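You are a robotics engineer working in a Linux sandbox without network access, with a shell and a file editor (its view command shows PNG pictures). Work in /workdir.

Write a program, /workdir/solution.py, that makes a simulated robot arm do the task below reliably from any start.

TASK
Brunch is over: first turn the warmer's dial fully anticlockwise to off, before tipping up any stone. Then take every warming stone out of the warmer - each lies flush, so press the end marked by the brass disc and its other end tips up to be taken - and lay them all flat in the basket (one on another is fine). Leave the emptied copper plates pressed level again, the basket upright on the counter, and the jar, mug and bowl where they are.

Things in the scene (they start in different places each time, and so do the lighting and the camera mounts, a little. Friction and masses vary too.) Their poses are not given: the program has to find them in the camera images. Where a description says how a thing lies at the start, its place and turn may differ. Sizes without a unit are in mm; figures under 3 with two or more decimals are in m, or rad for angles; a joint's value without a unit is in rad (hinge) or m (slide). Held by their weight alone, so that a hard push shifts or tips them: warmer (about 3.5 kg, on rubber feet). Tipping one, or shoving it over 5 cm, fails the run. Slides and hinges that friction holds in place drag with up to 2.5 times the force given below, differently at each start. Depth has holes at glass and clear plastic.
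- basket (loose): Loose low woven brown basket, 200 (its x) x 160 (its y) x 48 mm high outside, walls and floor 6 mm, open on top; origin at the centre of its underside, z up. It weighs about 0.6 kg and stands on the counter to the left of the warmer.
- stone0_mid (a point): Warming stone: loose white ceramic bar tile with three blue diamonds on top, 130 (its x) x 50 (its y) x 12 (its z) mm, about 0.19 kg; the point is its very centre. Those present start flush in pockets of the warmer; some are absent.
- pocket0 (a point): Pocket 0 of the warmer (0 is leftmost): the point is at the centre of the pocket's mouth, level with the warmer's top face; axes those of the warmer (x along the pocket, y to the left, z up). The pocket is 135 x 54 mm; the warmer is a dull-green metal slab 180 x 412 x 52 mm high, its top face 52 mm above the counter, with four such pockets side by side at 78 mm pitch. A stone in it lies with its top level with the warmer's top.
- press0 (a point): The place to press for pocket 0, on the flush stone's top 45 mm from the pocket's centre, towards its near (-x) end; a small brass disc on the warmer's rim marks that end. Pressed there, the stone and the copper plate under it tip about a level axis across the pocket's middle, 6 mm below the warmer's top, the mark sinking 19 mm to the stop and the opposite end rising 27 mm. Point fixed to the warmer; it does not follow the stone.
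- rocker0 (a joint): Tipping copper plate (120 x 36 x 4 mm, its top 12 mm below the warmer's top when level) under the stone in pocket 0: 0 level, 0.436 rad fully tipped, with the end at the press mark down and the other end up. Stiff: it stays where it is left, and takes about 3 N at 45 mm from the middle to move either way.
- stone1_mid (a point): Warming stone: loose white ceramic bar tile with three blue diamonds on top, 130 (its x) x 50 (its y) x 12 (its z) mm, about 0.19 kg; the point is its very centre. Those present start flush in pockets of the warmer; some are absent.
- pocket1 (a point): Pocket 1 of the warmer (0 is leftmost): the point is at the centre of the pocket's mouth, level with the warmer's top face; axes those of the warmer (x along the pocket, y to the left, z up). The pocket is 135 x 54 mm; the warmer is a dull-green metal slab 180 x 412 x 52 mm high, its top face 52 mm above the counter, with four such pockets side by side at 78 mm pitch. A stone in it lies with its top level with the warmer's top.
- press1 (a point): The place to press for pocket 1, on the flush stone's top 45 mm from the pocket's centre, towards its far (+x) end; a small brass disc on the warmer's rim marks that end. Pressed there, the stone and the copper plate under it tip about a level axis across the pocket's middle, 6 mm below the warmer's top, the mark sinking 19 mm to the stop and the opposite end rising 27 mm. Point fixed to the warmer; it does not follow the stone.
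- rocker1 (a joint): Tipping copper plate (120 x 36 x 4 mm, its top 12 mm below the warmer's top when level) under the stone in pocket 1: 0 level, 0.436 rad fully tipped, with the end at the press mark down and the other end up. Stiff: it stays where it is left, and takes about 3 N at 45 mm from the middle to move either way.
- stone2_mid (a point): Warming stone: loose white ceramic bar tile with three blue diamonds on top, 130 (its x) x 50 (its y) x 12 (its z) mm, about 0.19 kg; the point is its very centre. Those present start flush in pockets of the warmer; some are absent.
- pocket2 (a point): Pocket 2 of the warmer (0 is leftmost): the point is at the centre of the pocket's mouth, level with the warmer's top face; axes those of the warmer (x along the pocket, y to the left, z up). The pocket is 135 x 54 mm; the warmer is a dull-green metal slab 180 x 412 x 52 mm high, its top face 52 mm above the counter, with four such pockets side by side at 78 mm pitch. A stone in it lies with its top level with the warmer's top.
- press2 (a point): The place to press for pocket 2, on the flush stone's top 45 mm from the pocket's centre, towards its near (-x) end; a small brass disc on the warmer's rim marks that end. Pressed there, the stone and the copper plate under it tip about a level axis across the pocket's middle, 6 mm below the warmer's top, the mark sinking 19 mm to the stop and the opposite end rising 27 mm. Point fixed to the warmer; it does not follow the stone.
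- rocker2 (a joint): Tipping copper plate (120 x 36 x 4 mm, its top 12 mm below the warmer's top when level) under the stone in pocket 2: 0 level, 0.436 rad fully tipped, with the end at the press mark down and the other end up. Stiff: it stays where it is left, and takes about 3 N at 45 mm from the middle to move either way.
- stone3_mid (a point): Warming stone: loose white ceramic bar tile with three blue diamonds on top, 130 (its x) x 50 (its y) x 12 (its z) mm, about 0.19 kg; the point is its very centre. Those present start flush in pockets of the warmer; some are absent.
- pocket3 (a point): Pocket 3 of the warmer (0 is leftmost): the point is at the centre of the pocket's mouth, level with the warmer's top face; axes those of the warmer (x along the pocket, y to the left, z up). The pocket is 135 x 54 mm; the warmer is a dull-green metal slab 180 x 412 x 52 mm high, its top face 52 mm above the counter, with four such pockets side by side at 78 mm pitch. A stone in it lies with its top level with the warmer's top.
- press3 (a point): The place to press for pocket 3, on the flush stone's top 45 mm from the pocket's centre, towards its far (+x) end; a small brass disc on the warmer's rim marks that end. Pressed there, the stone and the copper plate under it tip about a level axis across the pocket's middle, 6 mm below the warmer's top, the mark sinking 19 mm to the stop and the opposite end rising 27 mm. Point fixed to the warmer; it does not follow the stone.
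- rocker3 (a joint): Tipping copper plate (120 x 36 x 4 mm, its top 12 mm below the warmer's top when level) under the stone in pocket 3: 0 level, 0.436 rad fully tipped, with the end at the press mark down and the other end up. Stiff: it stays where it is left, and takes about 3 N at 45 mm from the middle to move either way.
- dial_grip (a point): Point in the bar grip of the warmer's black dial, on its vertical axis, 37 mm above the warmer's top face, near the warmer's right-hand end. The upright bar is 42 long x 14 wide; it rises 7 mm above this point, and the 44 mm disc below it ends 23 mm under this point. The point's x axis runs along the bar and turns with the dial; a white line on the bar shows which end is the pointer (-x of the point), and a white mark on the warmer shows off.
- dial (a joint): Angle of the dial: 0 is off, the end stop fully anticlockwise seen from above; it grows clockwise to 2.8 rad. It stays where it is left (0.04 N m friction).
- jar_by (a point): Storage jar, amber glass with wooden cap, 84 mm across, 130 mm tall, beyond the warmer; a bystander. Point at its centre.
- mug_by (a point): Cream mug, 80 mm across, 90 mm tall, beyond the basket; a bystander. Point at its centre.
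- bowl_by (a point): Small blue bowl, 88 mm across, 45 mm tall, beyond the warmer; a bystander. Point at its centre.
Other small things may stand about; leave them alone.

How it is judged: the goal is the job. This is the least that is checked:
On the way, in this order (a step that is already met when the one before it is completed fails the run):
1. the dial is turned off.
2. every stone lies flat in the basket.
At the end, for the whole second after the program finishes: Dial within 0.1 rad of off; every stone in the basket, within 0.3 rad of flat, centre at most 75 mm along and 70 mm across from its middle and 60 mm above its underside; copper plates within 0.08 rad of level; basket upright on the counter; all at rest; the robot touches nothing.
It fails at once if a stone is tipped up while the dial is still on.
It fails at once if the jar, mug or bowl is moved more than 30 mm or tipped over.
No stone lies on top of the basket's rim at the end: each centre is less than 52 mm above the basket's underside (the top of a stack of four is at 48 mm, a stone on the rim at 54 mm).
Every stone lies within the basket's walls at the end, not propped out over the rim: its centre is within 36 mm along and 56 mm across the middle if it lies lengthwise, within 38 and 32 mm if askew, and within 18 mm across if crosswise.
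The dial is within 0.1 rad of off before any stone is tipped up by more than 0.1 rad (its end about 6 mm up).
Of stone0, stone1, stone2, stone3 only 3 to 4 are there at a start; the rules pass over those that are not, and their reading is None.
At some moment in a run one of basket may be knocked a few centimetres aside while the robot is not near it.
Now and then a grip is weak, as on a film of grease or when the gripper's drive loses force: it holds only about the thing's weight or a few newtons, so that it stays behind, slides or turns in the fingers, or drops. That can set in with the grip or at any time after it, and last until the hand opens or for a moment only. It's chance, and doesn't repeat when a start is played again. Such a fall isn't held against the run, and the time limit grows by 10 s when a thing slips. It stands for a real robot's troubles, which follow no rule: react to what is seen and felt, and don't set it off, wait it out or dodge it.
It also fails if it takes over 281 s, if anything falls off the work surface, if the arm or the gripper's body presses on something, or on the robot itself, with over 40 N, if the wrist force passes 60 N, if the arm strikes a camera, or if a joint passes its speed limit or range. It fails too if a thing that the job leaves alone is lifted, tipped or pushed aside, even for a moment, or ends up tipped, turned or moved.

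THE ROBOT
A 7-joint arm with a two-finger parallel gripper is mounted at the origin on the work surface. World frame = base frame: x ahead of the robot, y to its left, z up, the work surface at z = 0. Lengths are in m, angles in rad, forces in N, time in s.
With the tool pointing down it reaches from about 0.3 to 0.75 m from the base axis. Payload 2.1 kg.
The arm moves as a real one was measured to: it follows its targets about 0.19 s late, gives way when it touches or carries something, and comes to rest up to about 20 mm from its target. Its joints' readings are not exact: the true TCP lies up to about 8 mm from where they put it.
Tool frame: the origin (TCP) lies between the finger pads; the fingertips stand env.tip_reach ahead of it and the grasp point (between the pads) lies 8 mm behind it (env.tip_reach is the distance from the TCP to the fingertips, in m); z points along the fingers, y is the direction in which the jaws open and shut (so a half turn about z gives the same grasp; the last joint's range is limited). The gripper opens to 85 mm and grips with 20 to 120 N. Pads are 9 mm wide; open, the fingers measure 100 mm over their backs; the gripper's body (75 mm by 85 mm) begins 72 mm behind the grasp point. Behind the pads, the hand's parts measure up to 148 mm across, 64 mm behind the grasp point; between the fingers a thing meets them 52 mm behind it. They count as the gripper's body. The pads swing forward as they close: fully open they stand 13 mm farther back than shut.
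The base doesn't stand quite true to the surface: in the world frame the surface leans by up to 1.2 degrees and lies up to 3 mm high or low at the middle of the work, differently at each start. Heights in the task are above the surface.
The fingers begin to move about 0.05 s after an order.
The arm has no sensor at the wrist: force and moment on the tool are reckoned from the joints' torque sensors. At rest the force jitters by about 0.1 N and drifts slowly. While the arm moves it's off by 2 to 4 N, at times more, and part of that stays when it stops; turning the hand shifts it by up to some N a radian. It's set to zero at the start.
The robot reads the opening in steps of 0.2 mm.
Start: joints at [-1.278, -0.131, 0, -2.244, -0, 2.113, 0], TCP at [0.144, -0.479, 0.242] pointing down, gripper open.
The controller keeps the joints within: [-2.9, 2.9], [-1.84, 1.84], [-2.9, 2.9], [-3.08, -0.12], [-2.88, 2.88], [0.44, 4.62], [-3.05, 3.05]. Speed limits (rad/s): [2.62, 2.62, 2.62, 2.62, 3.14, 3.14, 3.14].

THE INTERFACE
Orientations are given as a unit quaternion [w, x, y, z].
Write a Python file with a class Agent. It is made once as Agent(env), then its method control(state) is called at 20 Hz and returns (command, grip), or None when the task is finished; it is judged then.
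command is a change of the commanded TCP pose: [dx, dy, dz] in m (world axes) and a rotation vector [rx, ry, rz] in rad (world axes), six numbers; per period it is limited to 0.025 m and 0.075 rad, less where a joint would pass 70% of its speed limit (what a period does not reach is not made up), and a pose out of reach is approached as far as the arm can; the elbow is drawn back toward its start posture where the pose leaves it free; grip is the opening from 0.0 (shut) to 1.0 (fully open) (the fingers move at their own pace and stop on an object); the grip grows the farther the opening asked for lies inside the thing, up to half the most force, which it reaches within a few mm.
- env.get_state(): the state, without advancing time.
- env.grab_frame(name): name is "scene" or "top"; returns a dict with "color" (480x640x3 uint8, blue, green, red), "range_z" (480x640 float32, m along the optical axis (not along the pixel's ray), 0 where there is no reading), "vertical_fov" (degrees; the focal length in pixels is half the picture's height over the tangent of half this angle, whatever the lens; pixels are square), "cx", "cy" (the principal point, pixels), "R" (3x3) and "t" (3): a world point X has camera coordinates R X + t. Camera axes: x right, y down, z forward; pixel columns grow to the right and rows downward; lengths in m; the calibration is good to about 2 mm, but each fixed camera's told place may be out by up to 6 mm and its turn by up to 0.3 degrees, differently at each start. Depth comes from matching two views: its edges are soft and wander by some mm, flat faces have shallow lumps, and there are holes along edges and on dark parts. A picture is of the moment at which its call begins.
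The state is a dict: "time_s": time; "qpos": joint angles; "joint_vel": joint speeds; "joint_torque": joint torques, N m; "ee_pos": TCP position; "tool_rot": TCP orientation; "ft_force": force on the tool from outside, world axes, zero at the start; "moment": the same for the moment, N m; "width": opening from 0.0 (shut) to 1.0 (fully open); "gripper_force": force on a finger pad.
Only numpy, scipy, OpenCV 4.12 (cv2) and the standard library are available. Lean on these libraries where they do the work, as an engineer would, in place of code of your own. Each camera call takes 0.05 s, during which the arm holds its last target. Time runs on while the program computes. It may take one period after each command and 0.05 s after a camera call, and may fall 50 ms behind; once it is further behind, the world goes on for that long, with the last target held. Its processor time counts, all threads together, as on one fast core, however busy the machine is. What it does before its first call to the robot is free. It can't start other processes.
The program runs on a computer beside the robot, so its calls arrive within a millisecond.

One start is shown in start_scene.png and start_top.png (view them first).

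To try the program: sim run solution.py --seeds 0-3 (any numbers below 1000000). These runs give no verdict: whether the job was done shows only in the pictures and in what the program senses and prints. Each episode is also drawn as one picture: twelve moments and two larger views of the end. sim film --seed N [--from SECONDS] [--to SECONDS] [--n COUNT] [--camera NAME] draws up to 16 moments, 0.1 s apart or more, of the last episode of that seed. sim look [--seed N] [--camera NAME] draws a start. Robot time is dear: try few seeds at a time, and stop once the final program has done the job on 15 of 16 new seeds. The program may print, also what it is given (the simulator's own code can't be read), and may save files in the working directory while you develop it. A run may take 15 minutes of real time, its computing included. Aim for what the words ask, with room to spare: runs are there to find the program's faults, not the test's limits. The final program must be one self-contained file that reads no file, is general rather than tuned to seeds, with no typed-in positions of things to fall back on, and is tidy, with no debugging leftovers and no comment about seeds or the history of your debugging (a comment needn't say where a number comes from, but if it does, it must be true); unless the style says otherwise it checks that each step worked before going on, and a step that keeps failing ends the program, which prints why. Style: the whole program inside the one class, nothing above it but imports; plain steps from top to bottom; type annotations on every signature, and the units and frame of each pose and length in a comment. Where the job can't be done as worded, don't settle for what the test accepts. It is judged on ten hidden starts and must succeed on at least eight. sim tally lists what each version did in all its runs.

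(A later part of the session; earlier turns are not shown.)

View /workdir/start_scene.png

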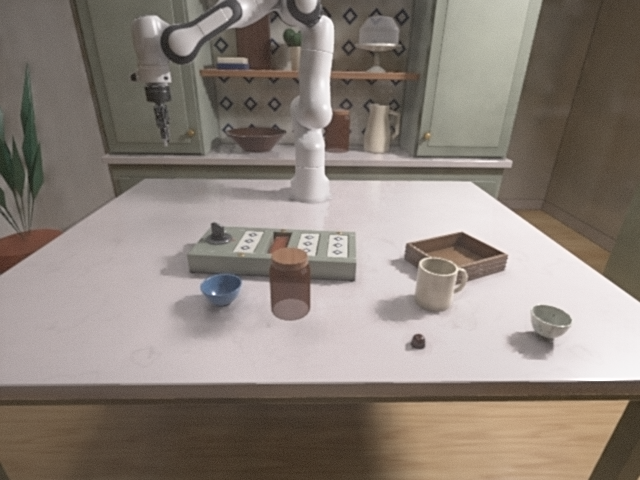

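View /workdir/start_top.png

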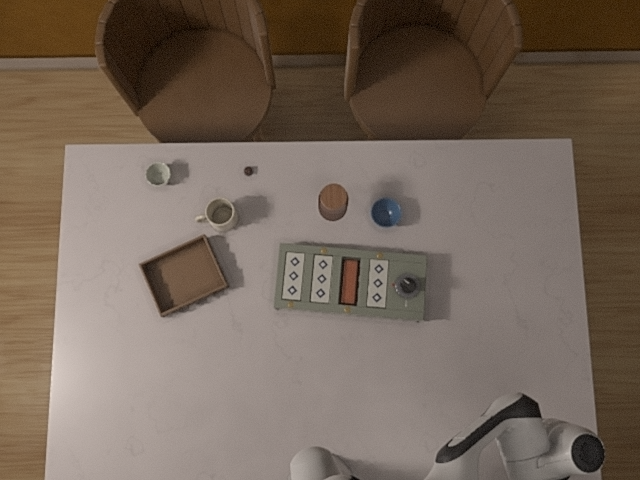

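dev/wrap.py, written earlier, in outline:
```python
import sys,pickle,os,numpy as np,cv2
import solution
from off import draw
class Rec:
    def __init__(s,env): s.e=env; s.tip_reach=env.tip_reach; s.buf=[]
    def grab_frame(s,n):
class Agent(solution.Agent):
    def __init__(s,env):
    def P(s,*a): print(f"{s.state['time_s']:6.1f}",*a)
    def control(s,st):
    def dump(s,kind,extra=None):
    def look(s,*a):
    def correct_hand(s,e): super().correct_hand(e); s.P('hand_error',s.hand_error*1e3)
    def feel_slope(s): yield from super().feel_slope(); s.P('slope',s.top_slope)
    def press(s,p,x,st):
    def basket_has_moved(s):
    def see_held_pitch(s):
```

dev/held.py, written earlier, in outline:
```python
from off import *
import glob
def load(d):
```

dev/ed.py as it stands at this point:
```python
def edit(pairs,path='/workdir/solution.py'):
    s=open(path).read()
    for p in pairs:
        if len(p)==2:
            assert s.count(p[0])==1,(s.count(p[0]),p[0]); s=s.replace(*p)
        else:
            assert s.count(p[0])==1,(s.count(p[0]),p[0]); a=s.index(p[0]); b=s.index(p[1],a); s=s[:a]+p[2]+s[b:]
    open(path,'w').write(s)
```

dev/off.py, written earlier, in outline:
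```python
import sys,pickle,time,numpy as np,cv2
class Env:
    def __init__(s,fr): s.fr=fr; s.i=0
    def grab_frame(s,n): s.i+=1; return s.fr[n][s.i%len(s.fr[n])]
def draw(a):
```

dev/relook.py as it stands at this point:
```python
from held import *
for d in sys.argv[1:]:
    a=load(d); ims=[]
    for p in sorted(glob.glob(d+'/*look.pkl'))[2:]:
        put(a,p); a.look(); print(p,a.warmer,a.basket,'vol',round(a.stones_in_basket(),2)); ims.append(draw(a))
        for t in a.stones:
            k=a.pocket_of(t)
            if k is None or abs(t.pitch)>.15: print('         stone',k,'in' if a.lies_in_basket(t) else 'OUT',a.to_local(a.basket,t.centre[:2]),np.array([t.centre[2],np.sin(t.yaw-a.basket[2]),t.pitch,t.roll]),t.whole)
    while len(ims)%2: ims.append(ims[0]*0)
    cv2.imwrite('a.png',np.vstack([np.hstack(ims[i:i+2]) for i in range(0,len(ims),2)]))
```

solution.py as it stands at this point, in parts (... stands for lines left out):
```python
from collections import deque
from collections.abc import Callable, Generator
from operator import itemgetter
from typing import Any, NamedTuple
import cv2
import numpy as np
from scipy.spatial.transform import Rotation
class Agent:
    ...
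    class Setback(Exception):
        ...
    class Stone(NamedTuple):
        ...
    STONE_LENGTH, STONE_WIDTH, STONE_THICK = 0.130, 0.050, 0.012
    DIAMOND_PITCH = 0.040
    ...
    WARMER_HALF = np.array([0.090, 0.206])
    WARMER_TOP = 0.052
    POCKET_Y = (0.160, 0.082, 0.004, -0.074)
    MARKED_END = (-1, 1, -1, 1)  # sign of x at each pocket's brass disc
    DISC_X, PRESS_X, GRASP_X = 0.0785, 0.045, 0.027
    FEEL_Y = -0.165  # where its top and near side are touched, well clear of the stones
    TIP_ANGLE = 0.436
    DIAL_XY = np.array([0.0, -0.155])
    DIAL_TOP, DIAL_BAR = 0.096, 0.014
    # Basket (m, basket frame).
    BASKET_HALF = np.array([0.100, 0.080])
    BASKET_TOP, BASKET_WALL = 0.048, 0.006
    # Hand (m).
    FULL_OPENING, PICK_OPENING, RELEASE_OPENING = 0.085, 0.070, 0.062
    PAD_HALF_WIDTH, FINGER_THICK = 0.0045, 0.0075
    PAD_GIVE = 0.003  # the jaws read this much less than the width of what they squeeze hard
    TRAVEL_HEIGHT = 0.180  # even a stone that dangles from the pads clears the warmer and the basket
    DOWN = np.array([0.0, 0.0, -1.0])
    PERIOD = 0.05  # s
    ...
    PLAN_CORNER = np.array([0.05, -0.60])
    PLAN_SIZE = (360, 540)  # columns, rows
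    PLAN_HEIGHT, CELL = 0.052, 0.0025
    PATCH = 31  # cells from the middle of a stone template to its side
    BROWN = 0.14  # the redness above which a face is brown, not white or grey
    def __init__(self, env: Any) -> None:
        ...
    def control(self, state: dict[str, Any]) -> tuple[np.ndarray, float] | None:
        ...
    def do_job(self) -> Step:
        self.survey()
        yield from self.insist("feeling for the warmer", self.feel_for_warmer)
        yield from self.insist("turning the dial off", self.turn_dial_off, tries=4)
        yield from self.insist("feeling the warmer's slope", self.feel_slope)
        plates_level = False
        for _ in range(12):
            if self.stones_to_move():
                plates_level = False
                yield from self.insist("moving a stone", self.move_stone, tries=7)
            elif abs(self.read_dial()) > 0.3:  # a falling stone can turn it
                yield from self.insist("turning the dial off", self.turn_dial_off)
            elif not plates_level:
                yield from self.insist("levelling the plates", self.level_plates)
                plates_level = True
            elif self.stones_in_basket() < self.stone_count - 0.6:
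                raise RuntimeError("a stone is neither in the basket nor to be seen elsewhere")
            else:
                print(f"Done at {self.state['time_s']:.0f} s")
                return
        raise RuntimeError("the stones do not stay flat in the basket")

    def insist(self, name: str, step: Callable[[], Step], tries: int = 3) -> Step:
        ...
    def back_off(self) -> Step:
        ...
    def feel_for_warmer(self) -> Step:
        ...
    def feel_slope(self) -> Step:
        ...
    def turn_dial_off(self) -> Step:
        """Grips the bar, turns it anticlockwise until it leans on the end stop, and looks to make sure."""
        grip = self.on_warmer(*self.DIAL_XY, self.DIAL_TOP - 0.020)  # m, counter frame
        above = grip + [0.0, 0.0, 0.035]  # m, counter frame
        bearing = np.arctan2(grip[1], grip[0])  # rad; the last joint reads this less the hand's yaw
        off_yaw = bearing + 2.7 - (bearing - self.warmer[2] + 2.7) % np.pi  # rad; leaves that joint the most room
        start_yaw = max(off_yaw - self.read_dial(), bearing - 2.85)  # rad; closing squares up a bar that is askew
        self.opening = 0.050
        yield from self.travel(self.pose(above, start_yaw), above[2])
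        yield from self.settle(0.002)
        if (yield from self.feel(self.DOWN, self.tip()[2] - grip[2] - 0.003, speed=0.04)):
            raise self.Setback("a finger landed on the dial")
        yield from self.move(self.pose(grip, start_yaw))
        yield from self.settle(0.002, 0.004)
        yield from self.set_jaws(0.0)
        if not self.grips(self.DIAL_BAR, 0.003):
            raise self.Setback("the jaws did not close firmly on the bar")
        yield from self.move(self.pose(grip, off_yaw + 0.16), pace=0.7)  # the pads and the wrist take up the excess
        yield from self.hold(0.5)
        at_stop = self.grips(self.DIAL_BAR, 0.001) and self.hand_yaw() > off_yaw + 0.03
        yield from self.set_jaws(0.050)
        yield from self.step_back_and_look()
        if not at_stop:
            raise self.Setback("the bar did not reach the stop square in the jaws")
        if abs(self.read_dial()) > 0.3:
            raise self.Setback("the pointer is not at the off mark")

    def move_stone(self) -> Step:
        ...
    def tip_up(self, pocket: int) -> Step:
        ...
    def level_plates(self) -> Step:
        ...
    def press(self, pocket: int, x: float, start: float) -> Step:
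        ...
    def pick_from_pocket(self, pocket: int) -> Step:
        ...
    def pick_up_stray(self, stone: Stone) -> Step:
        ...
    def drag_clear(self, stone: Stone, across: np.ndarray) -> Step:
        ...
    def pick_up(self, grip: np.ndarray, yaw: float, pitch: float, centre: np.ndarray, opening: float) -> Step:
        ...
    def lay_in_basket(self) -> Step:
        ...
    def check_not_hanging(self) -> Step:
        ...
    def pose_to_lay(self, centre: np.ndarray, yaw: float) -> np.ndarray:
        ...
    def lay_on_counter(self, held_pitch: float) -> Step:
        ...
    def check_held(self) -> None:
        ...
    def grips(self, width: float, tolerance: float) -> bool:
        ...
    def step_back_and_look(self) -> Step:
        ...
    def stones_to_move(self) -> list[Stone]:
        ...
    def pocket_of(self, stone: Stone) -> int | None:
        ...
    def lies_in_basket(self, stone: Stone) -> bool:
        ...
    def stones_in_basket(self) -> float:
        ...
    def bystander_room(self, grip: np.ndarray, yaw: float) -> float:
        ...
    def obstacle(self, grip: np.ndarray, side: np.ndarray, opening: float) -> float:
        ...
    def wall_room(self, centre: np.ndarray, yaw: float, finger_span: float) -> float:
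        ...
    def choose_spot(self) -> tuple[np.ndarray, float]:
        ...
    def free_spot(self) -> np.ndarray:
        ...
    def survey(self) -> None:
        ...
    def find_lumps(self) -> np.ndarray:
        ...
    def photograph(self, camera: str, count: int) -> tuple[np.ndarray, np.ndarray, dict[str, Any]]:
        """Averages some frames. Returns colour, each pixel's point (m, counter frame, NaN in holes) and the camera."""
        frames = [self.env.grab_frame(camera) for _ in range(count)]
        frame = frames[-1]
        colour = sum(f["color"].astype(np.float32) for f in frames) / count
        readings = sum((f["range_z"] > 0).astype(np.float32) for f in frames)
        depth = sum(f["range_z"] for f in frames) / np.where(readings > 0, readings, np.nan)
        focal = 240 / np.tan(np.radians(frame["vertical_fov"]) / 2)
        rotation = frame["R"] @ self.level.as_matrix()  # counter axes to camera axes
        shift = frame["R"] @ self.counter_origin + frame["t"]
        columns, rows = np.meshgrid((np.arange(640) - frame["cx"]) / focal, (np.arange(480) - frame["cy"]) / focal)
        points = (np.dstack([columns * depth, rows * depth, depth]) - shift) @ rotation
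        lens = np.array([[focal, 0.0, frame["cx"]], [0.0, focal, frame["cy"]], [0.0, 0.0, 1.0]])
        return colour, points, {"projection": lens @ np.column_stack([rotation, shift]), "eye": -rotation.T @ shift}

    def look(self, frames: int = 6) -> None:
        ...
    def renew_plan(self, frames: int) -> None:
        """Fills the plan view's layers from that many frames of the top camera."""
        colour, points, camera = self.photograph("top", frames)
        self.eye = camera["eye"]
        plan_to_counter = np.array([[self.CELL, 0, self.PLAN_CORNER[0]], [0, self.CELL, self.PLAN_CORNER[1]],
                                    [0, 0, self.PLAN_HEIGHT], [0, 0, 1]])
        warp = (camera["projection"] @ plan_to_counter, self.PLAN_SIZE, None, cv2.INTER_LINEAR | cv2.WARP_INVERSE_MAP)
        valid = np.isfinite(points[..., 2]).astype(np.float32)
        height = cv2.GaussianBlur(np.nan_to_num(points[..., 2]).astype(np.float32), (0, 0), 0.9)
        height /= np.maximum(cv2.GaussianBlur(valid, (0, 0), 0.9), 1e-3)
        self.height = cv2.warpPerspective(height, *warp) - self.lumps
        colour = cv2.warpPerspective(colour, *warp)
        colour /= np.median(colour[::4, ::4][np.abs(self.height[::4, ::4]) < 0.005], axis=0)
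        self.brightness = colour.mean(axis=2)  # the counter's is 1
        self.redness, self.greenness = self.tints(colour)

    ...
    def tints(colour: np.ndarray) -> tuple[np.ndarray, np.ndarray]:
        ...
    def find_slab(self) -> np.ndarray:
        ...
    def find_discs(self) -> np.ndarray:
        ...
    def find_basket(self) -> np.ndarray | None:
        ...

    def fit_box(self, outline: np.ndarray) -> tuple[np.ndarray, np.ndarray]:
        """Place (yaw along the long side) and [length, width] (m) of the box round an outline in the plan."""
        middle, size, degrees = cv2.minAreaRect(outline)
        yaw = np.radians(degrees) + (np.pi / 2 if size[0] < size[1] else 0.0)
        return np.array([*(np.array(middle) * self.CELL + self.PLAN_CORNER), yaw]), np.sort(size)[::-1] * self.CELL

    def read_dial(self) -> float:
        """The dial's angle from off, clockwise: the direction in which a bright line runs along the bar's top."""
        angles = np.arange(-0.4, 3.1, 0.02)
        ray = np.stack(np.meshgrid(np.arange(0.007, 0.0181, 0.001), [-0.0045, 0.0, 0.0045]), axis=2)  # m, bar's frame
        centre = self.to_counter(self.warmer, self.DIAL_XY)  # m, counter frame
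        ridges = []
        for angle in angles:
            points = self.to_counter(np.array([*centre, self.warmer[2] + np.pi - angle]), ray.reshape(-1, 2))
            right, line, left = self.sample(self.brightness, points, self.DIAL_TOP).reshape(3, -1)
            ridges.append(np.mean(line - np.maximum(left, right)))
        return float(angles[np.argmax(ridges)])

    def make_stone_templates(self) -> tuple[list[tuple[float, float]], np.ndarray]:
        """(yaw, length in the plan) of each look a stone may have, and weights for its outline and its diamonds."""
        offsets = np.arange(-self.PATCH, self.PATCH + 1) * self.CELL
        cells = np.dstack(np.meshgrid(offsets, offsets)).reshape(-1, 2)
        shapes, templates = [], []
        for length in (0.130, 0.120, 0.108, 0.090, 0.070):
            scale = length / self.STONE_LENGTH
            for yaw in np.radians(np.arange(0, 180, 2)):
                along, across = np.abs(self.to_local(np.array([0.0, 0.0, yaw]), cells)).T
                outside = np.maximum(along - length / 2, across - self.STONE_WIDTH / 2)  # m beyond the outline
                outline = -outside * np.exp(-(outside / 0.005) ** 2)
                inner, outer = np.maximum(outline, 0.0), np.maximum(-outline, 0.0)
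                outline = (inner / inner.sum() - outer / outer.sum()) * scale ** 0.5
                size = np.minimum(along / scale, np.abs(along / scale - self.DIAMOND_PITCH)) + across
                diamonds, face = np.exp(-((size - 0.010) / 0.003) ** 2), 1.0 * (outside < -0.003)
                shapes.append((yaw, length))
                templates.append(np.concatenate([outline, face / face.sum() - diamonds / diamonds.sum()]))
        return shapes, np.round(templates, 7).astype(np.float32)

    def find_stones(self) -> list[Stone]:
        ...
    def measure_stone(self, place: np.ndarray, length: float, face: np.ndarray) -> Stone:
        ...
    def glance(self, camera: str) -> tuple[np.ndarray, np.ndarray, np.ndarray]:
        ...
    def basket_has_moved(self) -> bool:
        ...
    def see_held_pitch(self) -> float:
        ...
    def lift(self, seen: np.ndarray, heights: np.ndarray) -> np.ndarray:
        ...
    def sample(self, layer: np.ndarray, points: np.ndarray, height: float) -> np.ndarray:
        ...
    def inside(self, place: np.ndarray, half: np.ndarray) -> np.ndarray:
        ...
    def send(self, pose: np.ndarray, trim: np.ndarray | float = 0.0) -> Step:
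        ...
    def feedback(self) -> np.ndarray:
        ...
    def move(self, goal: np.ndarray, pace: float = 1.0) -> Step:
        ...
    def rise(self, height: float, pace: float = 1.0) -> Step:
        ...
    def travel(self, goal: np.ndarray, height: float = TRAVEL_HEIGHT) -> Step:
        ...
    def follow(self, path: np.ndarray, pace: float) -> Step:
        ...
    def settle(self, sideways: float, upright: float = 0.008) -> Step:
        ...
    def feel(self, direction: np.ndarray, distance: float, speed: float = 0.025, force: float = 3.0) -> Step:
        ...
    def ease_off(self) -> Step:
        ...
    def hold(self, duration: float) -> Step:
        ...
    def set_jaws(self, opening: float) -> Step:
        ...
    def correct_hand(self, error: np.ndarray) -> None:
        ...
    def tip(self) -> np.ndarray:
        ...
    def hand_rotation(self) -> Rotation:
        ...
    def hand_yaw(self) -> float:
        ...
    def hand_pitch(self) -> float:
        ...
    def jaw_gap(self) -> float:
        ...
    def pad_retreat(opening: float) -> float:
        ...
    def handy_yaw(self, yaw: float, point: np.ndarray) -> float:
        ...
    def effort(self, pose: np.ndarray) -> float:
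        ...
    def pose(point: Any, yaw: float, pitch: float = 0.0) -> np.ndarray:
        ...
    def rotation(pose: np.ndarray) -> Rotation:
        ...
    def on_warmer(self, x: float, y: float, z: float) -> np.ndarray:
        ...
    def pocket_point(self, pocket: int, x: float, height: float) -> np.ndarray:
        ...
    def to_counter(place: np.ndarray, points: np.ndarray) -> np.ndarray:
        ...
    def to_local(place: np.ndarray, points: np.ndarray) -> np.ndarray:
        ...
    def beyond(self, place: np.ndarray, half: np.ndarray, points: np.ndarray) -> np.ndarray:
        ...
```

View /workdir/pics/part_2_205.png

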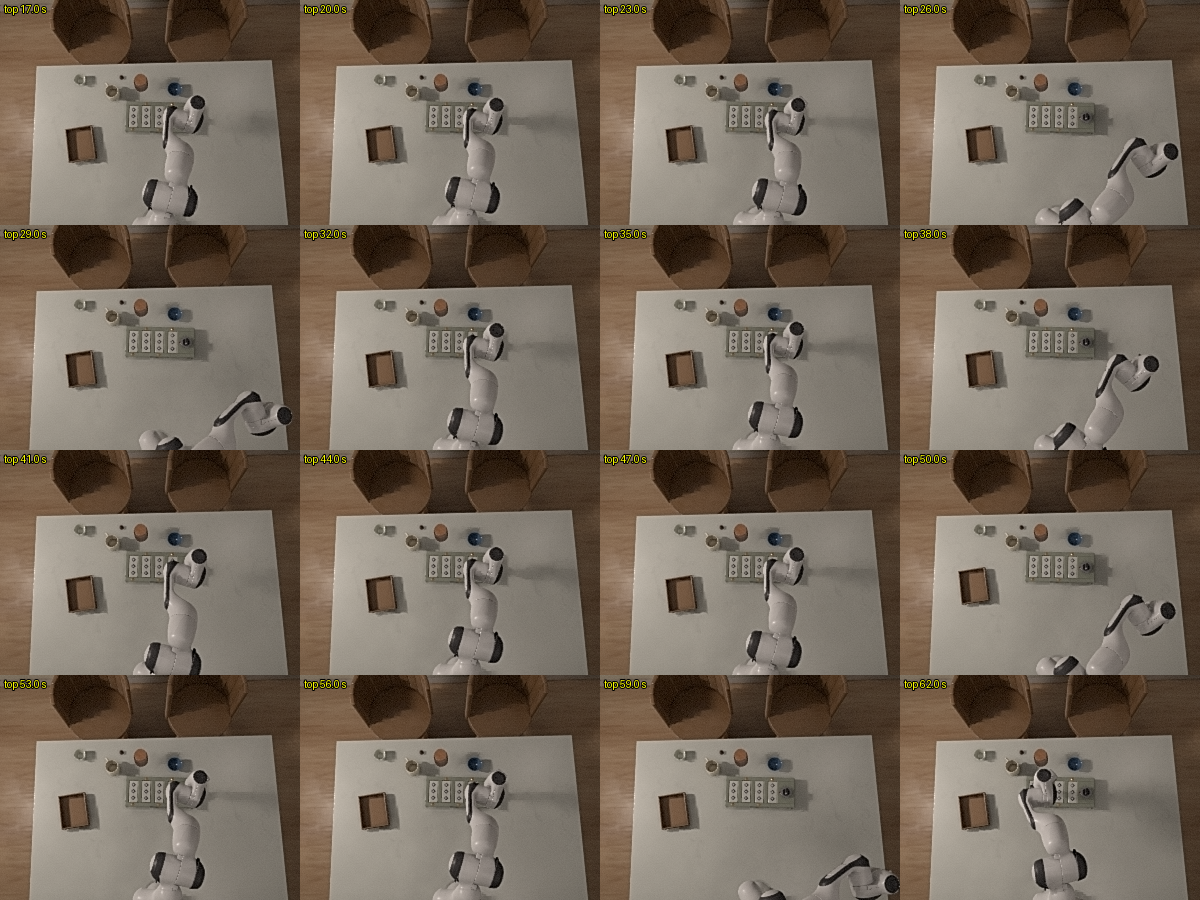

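```bash
cd /workdir && cat > dev/f4.py <<'E'
import sys; sys.path[:0]=['/workdir','/workdir/dev']
import wrap, numpy as np
wrap.VERB=True
class Agent(wrap.Agent):
    def do_job(s):
        s.survey(); yield from s.feel_for_warmer()
        try: yield from s.turn_dial_off()
        except s.Setback as e: print(e)
        for i in range(3): s.look()
E
sim run dev/f4.py --seeds 205 2>&1 | tail -30
```

```text
seed 205: ran (30.18 s, 0.68 s of it while the program computed)
  peaks (forces smoothed over 0.04 s; joint_speed as a share of its limit): {'wrist_N': 9.5, 'joint_speed': 0.44}
  printed:
    /workdir/dev/r509056
       0.0 LOOK 1 w [ 0.597 -0.024 -0.048] b [0.445 0.452 0.134] dial 2.26 vol 0.0 berr [0. 0.]
       6.7 hand_error [0.    0.    4.329]
      10.2 hand_error [-3.69   0.177  4.329]
      14.0 hand_error [-4.056 -7.449  4.329]
      20.1 jaws 0.0 0.011 60.0 tip [ 0.589 -0.179  0.077] shift [ 1.085 -1.739  0.939] q7 1.97
      24.1 jaws 0.05 0.0499 0.0 tip [ 0.591 -0.181  0.078] shift [-5.728  0.16  -1.924] q7 -0.38
      26.5 LOOK 2 w [ 0.597 -0.024 -0.048] b [0.445 0.452 0.137] dial 0.62 vol 0.0 berr [0. 0.]
    the pointer is not at the off mark
      26.5 LOOK 3 w [ 0.597 -0.024 -0.048] b [0.445 0.452 0.136] dial 0.58 vol 0.0 berr [0. 0.]
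      26.5 LOOK 4 w [ 0.597 -0.024 -0.048] b [0.445 0.452 0.134] dial 0.58 vol 0.0 berr [0. 0.]
      26.5 LOOK 5 w [ 0.597 -0.024 -0.048] b [0.445 0.452 0.134] dial 0.58 vol 0.0 berr [0. 0.]
seed 205 drawn, picture: /workdir/pics/film_53_205.png
1 run
```

```bash
cd /workdir/dev && cat > t7.py <<'E'
from held import *
def crop(a,z=.096):
    c=a.to_counter(a.warmer,a.DIAL_XY)
    X,Y=np.meshgrid(np.linspace(.04,-.04,240),np.linspace(.04,-.04,240),indexing='ij'); pts=a.to_counter(np.r_[c,a.warmer[2]],np.c_[X.ravel(),Y.ravel()])
    v=np.vstack([a.sample(a.brightness,p,z) for p in pts.reshape(240,240,2)])
    d=np.dstack([np.clip(v*300,0,255)]*3).astype('u1'); g=a.read_dial(); cv2.circle(d,(120,120),1,(0,255,0))
    cv2.line(d,(int(120-80*np.sin(g)),int(120+80*np.cos(g))),(int(120-116*np.sin(g)),int(120+116*np.cos(g))),(0,0,255),2); cv2.putText(d,f'{g:.2f}',(3,15),0,.5,(0,255,255)); return d
if __name__=='__main__':
  ims=[]
  for d in ['r509056','r85525','r280596','r461058','r254090','r31709','r212819','r202126','r72257']:
    try: a=load(d)
    except Exception as e: print(d,e); continue
    ims.append(crop(a)); put(a,sorted(glob.glob(d+'/*look.pkl'))[2]); a.look(); ims.append(crop(a))
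  while len(ims)%6: ims.append(ims[0]*0)
  cv2.imwrite('a.png',np.vstack([np.hstack(ims[i:i+6]) for i in range(0,len(ims),6)]))
E
python3 t7.py
```

View /workdir/dev/a.png

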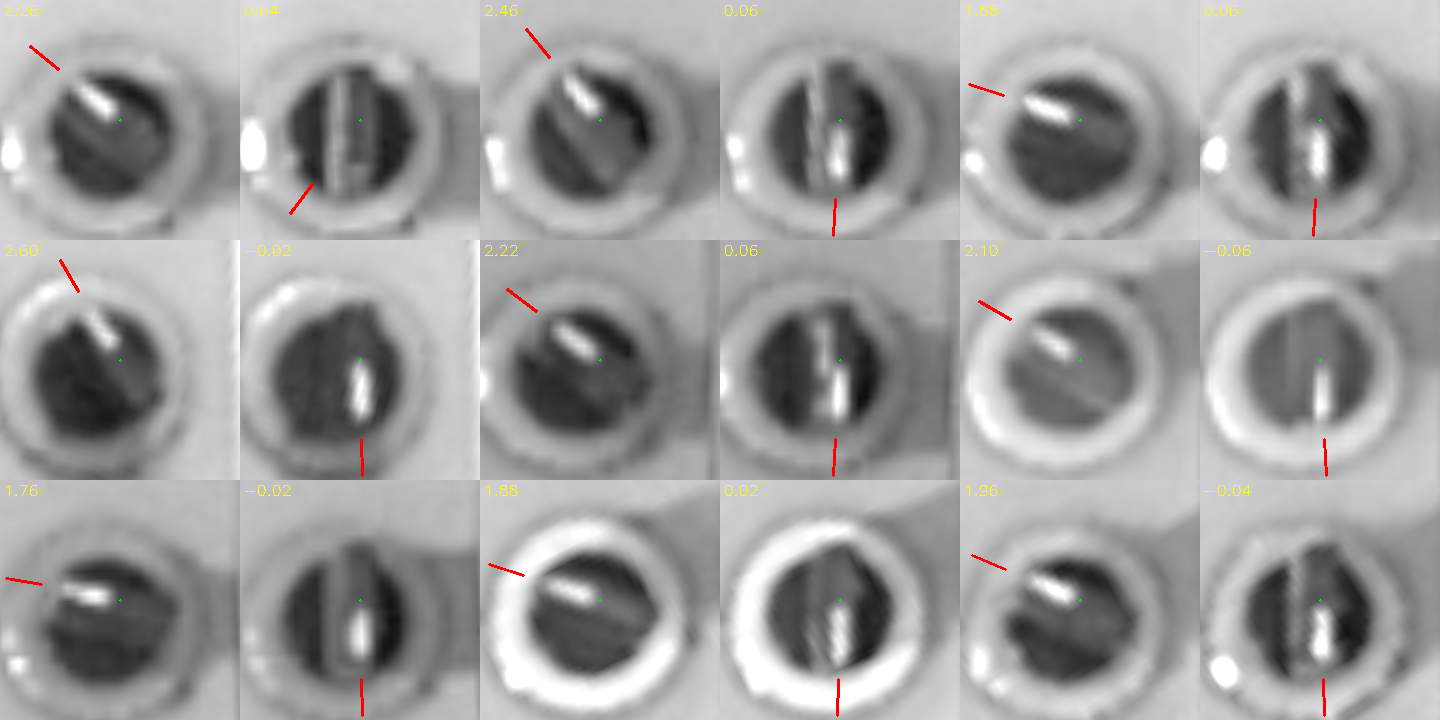

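```bash
cd /workdir/dev && cat > t8.py <<'E'
from held import *
from t7 import crop
def hc(a):
    c=a.to_counter(a.warmer,a.DIAL_XY)
    X,Y=np.meshgrid(np.linspace(.04,-.04,240),np.linspace(.04,-.04,240),indexing='ij'); pts=a.to_counter(np.r_[c,a.warmer[2]],np.c_[X.ravel(),Y.ravel()])
    v=np.vstack([a.sample(a.height,p,.096) for p in pts.reshape(240,240,2)])
    return cv2.applyColorMap(np.clip((v-.045)/.06*255,0,255).astype('u1'),cv2.COLORMAP_JET)
def sc(a):
    col,P,cam=a.photograph('scene',2); c=a.to_counter(a.warmer,a.DIAL_XY)
    X,Y=np.meshgrid(np.linspace(.04,-.04,240),np.linspace(.04,-.04,240),indexing='ij'); pts=a.to_counter(np.r_[c,a.warmer[2]],np.c_[X.ravel(),Y.ravel()])
    u=np.c_[pts,np.full(len(pts),.096),np.ones(len(pts))]@cam['projection'].T
    return np.clip(cv2.remap(col,(u[:,:2]/u[:,2:]).astype('f4').reshape(240,240,2),None,1)*1.4,0,255).astype('u1')
ims=[]
for d in ['r509056','r85525','r280596','r461058','r254090','r31709','r212819']:
    a=load(d); ims+=[crop(a),hc(a),sc(a)]; put(a,sorted(glob.glob(d+'/*look.pkl'))[2]); a.look(); ims+=[crop(a),hc(a),sc(a)]
cv2.imwrite('a.png',np.vstack([np.hstack(ims[i:i+6]) for i in range(0,len(ims),6)]))
E
python3 t8.py
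```

View /workdir/dev/a.png

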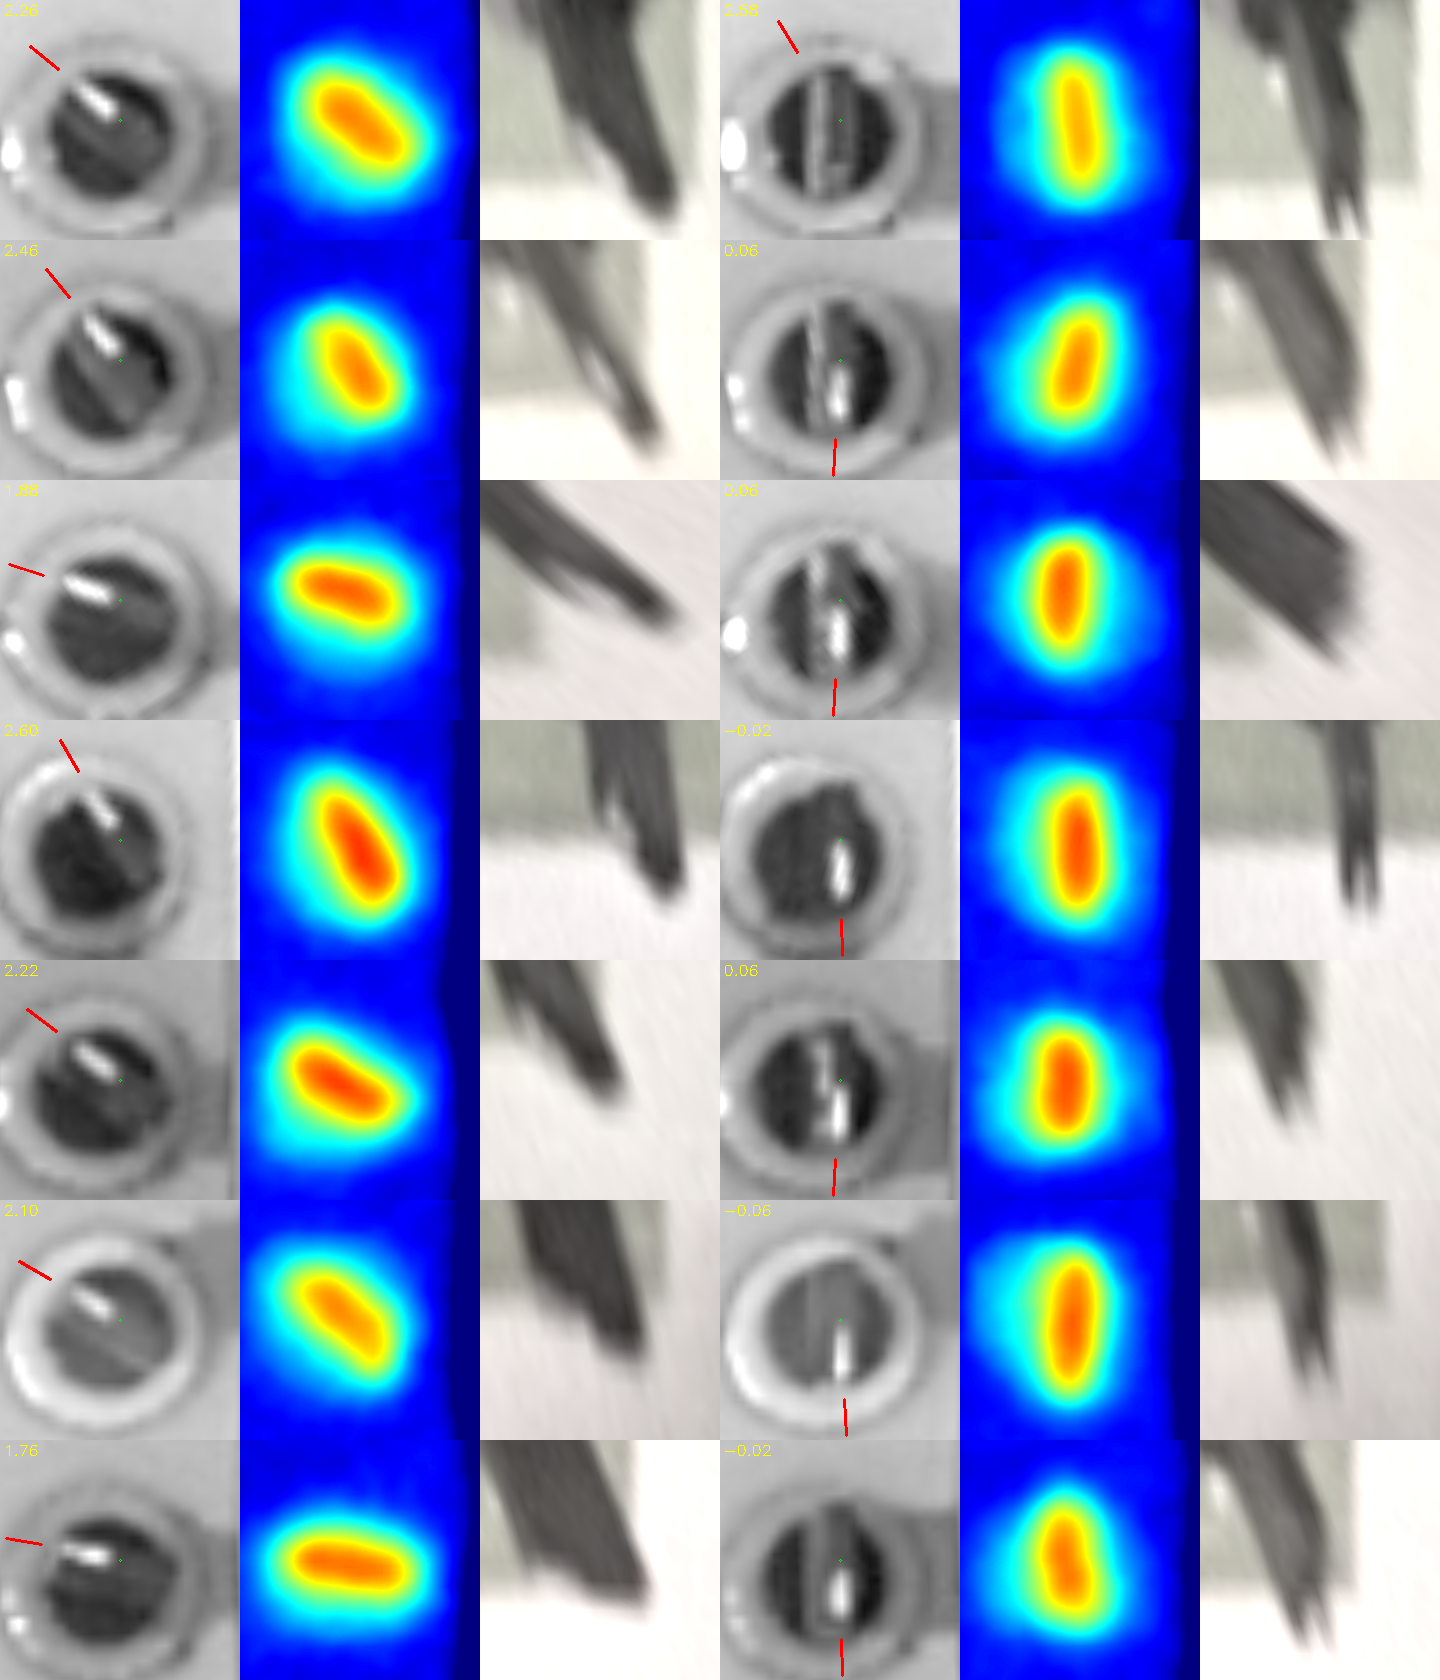

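```bash
cd /workdir/dev && cat > t9.py <<'E'
from held import *
def stats(a):
    angles = np.arange(-0.4, 3.1, 0.02)
    ray = np.stack(np.meshgrid(np.arange(0.007, 0.0181, 0.001), [-0.0045, 0.0, 0.0045]), axis=2)
    centre = a.to_counter(a.warmer, a.DIAL_XY); R=[]
    for angle in angles:
        p = a.to_counter(np.array([*centre, a.warmer[2] + np.pi - angle]), ray.reshape(-1, 2))
        r,l,le = a.sample(a.brightness, p, a.DIAL_TOP).reshape(3, -1); R.append(np.mean(l-np.maximum(le,r)))
    g=angles[np.argmax(R)]; out=[]
    d=np.linalg.norm(a.grid-centre,axis=2)<.045
    for lo in (.066,.072,.078):
        w=np.clip(a.height[d]-lo,0,None); z=a.to_local(a.warmer,a.grid[d])@[1,1j]; z=z-np.average(z,weights=w)
        ax=-np.angle(np.sum(w*z*z))/2; out.append(ax)
    return g,max(R),np.array(out)
rows=[]
for p in sorted(glob.glob('f_*.pkl'))+sorted(glob.glob('s?.pkl')):
    st,fr=pickle.load(open(p,'rb')); a=Agent(Env(fr)); a.state=st; a.survey(); g,r,o=stats(a); rows.append([g,r,*((o-g+np.pi/2)%np.pi-np.pi/2)])
rows=np.array(rows); print(rows[np.argsort(rows[:,1])]); print(rows[:,2:].std(0),np.abs(rows[:,2:]).max(0))
for d in ['r509056','r85525','r280596','r461058','r254090','r31709','r212819','r202126','r72257']:
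    a=load(d); L=[]
    for p in sorted(glob.glob(d+'/*look.pkl'))[2:6]:
        put(a,p); a.look(); g,r,o=stats(a); L.append([g,r,*o])
    print(d,np.array(L).round(2).tolist())
E
python3 t9.py
```

```text
[[ 2.42   0.263  0.107  0.082  0.066]
 [ 2.1    0.281  0.217  0.204  0.194]
 [ 2.32   0.302  0.128  0.115  0.102]
 [ 1.78   0.331  0.291  0.263  0.256]
 [ 2.06   0.339  0.001  0.003 -0.   ]
 [ 2.6    0.35   0.037  0.06   0.068]
 [ 2.6    0.352  0.103  0.094  0.09 ]
 [ 2.22   0.352 -0.188 -0.153 -0.137]
 [ 1.88   0.354 -0.218 -0.022  0.045]
 [ 2.52   0.356  0.247  0.199  0.175]
 [ 2.16   0.357 -0.043 -0.016  0.001]
 [ 1.86   0.362  0.036  0.021 -0.002]
 [ 1.86   0.368 -0.232 -0.222 -0.215]
 [ 1.84   0.375  0.02   0.031  0.043]
 [ 1.76   0.377 -0.073 -0.063 -0.057]
 [ 1.88   0.382 -0.015 -0.015 -0.017]
 [ 1.72   0.388  0.013  0.035  0.048]
 [ 2.46   0.399  0.025  0.08   0.099]
 [ 1.92   0.401  0.003  0.003 -0.   ]
 [ 2.6    0.402  0.308  0.229  0.181]
 [ 2.14   0.403 -0.07  -0.05  -0.041]
 [ 1.76   0.406 -0.033 -0.014  0.006]
 [ 2.04   0.412 -0.041  0.001  0.032]
 [ 2.42   0.413  0.107  0.082  0.062]
 [ 1.8    0.42  -0.013  0.015  0.036]
 [ 1.94   0.424  0.007  0.008  0.01 ]
 [ 1.68   0.429 -0.057 -0.042 -0.026]
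 [ 2.     0.431 -0.208 -0.167 -0.142]
 [ 1.96   0.434 -0.032 -0.023 -0.018]
 [ 2.1    0.464  0.174  0.162  0.156]
 [ 1.9    0.479  0.043  0.053  0.05 ]
 [ 2.02   0.523 -0.062 -0.085 -0.092]]
[0.133 0.108 0.099] [0.308 0.263 0.256]
r509056 [[0.64, 0.05, -0.1, -0.1, -0.1], [0.58, 0.08, -0.17, -0.17, -0.18], [0.58, 0.09, -0.11, -0.11, -0.12], [0.58, 0.09, -0.14, -0.14, -0.13]]
r85525 [[0.06, 0.32, 0.3, 0.28, 0.27], [0.06, 0.33, 0.33, 0.26, 0.22], [0.06, 0.33, 0.27, 0.23, 0.2], [0.06, 0.33, 0.27, 0.21, 0.19]]
r280596 [[0.06, 0.38, 0.05, 0.06, 0.06], [0.06, 0.37, 0.08, 0.1, 0.1], [0.04, 0.37, 0.1, 0.09, 0.07], [0.06, 0.37, 0.1, 0.1, 0.1]]
r461058 [[-0.02, 0.48, 0.01, 0.02, 0.02], [0.0, 0.44, 0.07, 0.07, 0.07], [0.0, 0.44, -0.03, -0.01, 0.01], [0.0, 0.44, 0.0, 0.02, 0.02]]
r254090 [[0.06, 0.41, 0.01, -0.02, -0.02], [0.08, 0.33, 0.09, 0.05, 0.04], [0.06, 0.33, -0.0, -0.01, 0.0], [0.06, 0.31, 0.16, 0.12, 0.11]]
r31709 [[-0.06, 0.37, 0.01, 0.04, 0.06], [-0.02, 0.42, 0.03, 0.05, 0.06], [-0.02, 0.42, 0.0, 0.03, 0.04], [-0.02, 0.4, 0.02, 0.05, 0.06]]
r212819 [[-0.02, 0.34, -0.05, -0.06, -0.07], [0.02, 0.5, -0.09, -0.1, -0.1], [0.02, 0.5, -0.08, -0.1, -0.09], [0.02, 0.5, -0.12, -0.13, -0.13]]
r202126 [[0.02, 0.41, -0.12, -0.11, -0.11], [0.0, 0.42, -0.05, -0.05, -0.05], [0.0, 0.42, -0.02, -0.04, -0.04], [0.02, 0.41, -0.11, -0.11, -0.11]]
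r72257 [[-0.04, 0.49, -0.07, -0.09, -0.1], [-0.04, 0.49, -0.11, -0.12, -0.13], [-0.04, 0.5, -0.11, -0.12, -0.12], [-0.04, 0.5, -0.1, -0.11, -0.12]]
```

```bash
cd /workdir/dev && python3 - <<'E'
from ed import edit
edit([
("    def read_dial(self)","    def make_stone_templates(",'''    def read_dial(self) -> float:
        """The dial's angle from off, clockwise: that of the white line, or of the raised bar if no line shows."""
        centre = self.to_counter(self.warmer, self.DIAL_XY)  # m, counter frame
        near = np.linalg.norm(self.grid - centre, axis=2) < 0.040
        weights = np.clip(self.height[near] - self.height[near].max() + 0.014, 0.0, None)
        cells = self.to_local(self.warmer, self.grid[near]) @ [1, 1j]  # m, warmer frame, as x + iy
        axis = np.angle(weights @ (cells - np.average(cells, weights=weights)) ** 2) / 2  # rad, warmer frame
        bar = (0.45 - axis) % np.pi - 0.45
        angles = np.arange(-0.4, 3.1, 0.02)
        angles = angles[np.abs(np.sin(angles - bar)) < 0.45]
        ray = np.stack(np.meshgrid(np.arange(0.007, 0.0181, 0.001), [-0.0045, 0.0, 0.0045]), axis=2)  # m, bar's frame
        ridges = []
        for angle in angles:
            points = self.to_counter(np.array([*centre, self.warmer[2] + np.pi - angle]), ray.reshape(-1, 2))
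            right, line, left = self.sample(self.brightness, points, self.DIAL_TOP).reshape(3, -1)
            ridges.append(np.mean(line - np.maximum(left, right)))
        return float(angles[np.argmax(ridges)] if max(ridges) > 0.15 else bar)  # it can fall between the pixels

'''),
("    DIAL_TOP, DIAL_BAR = 0.096, 0.014\n","    DIAL_TOP, DIAL_BAR = 0.096, 0.014\n    DIAL_DOUBT = 0.35  # rad: how far a reading from the camera may be out\n"),
("elif abs(self.read_dial()) > 0.3:","elif abs(self.read_dial()) > self.DIAL_DOUBT:"),
("        if abs(self.read_dial()) > 0.3:","        if abs(self.read_dial()) > self.DIAL_DOUBT:"),
("self.grips(self.DIAL_BAR, 0.003)","self.grips(self.DIAL_BAR, 0.005)"),
("  # rad; closing squares up a bar that is askew","  # rad; within that joint's range"),
])
E
cat > t10.py <<'E'
from held import *
print([round((lambda a,st:(setattr(a,'state',st),a.survey(),a.read_dial())[2])(Agent(Env(fr)),st),2) for st,fr in (pickle.load(open(p,'rb')) for p in sorted(glob.glob('f_*.pkl'))+sorted(glob.glob('s?.pkl')))])
for d in ['r509056','r85525','r280596','r461058','r254090','r31709','r212819']:
    a=load(d); L=[]
    for p in sorted(glob.glob(d+'/*look.pkl'))[2:]:
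        put(a,p); a.look(); L.append(round(a.read_dial(),2))
    print(d,L)
E
python3 t10.py; grep -o "dial [0-9.]*" after.txt | cut -d' ' -f2 | tr '\n' ' '
cat > f5.py <<'E'
import sys; sys.path[:0]=['/workdir','/workdir/dev']
import wrap, numpy as np
wrap.VERB=True
class Agent(wrap.Agent):
    def read_dial(s):
        r=super().read_dial()
        return r+(0.28 if s.warmer[2]>-.2 else -0.28) if r>1 else r
    def do_job(s):
        s.survey(); yield from s.feel_for_warmer()
        yield from s.insist('dial',s.turn_dial_off,4)
E
cd ..; sim run dev/f5.py --seeds 205,2 2>&1 | tail -40
```

```text
[2.02, 2.1, 2.04, 2.42, 1.92, 1.78, 1.76, 1.8, 1.72, 1.86, 1.84, 2.0, 1.68, 1.86, 2.14, 2.16, 1.96, 2.32, 2.6, 2.42, 1.88, 2.6, 2.52, 2.06, 1.88, 2.6, 1.94, 2.22, 2.46, 1.9, 2.1, 1.76]
r509056 [-0.1, -0.17, -0.11, -0.14]
r85525 [0.06, 0.06, 0.06, 0.06, 0.06, 0.06, 0.06, 0.06, 0.06, 0.06, 0.06]
r280596 [0.06, 0.06, 0.04, 0.06, 0.06, 0.06, 0.04, 0.06, 0.06]
r461058 [-0.02, 0.0, 0.0, 0.0, 0.0, 0.0, -0.02, -0.02]
r254090 [0.06, 0.08, 0.06, 0.06, 0.08, 0.06]
r31709 [-0.06, -0.02, -0.02, -0.02, 0.0, 0.0]
r212819 [-0.02, 0.02, 0.02, 0.02, 0.02, 0.02, 0.02, 0.02]
2.02 2.1 2.04 2.42 1.92 1.78 1.76 1.8 1.72 1.86 1.84 2.0 1.68 1.86 2.14 2.16 1.96 2.32 2.6 2.42 1.88 2.6 2.52 2.06 1.88 2.6 1.94 2.22 2.46 1.9 2.1 1.76 seed 205: ran (28.82 s, 0.32 s of it while the program computed)
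  peaks (forces smoothed over 0.04 s; joint_speed as a share of its limit): {'wrist_N': 9.38, 'joint_speed': 0.43}
  printed:
    /workdir/dev/r509056
       0.0 LOOK 1 w [ 0.597 -0.024 -0.048] b [0.445 0.452 0.133] dial 2.54 vol 0.0 berr [0. 0.]
       6.5 hand_error [0.    0.    4.329]
      10.1 hand_error [-3.669  0.177  4.329]
      13.9 hand_error [-4.036 -7.449  4.329]
      20.2 jaws 0.0 0.0126 51.8 tip [ 0.589 -0.179  0.077] shift [ 0.725 -2.714  1.031] q7 2.25
      24.4 jaws 0.05 0.0499 0.0 tip [ 0.59  -0.18   0.078] shift [-4.887  0.034 -2.222] q7 -0.37
      26.9 LOOK 2 w [ 0.597 -0.024 -0.048] b [0.445 0.452 0.133] dial -0.08 vol 0.0 berr [0. 0.]
seed 2: ran (36.58 s, 0.88 s of it while the program computed)
  peaks (forces smoothed over 0.04 s; joint_speed as a share of its limit): {'wrist_N': 9.8, 'joint_speed': 0.45}
  printed:
    /workdir/dev/r72257
       0.0 LOOK 1 w [ 0.54  -0.203 -0.555] b [0.349 0.394 0.086] dial 1.66 vol 0.0 berr [0. 0.]
       6.0 hand_error [0.    0.    3.596]
       9.4 hand_error [-6.569  4.077  3.596]
      13.3 hand_error [-10.801  -2.742   3.596]
      19.0 jaws 0.0 0.013 50.9 tip [ 0.458 -0.334  0.077] shift [ 1.82  -1.56   1.427] q7 1.55
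      22.3 jaws 0.05 0.0499 0.0 tip [ 0.457 -0.335  0.078] shift [-1.033  5.687 -0.803] q7 -0.24
      24.3 LOOK 2 w [ 0.54  -0.202 -0.557] b [0.349 0.395 0.095] dial 0.12 vol 0.0 berr [0. 0.]
    Setback at 24 s in dial: the bar did not reach the stop square in the jaws
      25.2 jaws 0.061925058548009365 0.0619 0.0 tip [ 0.16  -0.483  0.233] shift [-13.262   6.982   3.547] q7 -0.26
      25.6 LOOK 3 w [ 0.54  -0.202 -0.557] b [0.349 0.394 0.093] dial 0.12 vol 0.0 berr [0. 0.]
      31.0 jaws 0.0 0.011 60.3 tip [ 0.459 -0.335  0.075] shift [-0.24  -2.154  3.036] q7 0.02
      32.6 jaws 0.05 0.0499 0.0 tip [ 0.459 -0.337  0.078] shift [ 0.515  1.43  -0.387] q7 -0.24
      34.6 LOOK 4 w [ 0.54  -0.202 -0.557] b [0.349 0.395 0.095] dial -0.04 vol 0.0 berr [0. 0.]
seed 2 drawn, picture: /workdir/pics/film_55_2.png
seed 205 drawn, picture: /workdir/pics/film_55_205.png
2 run
```

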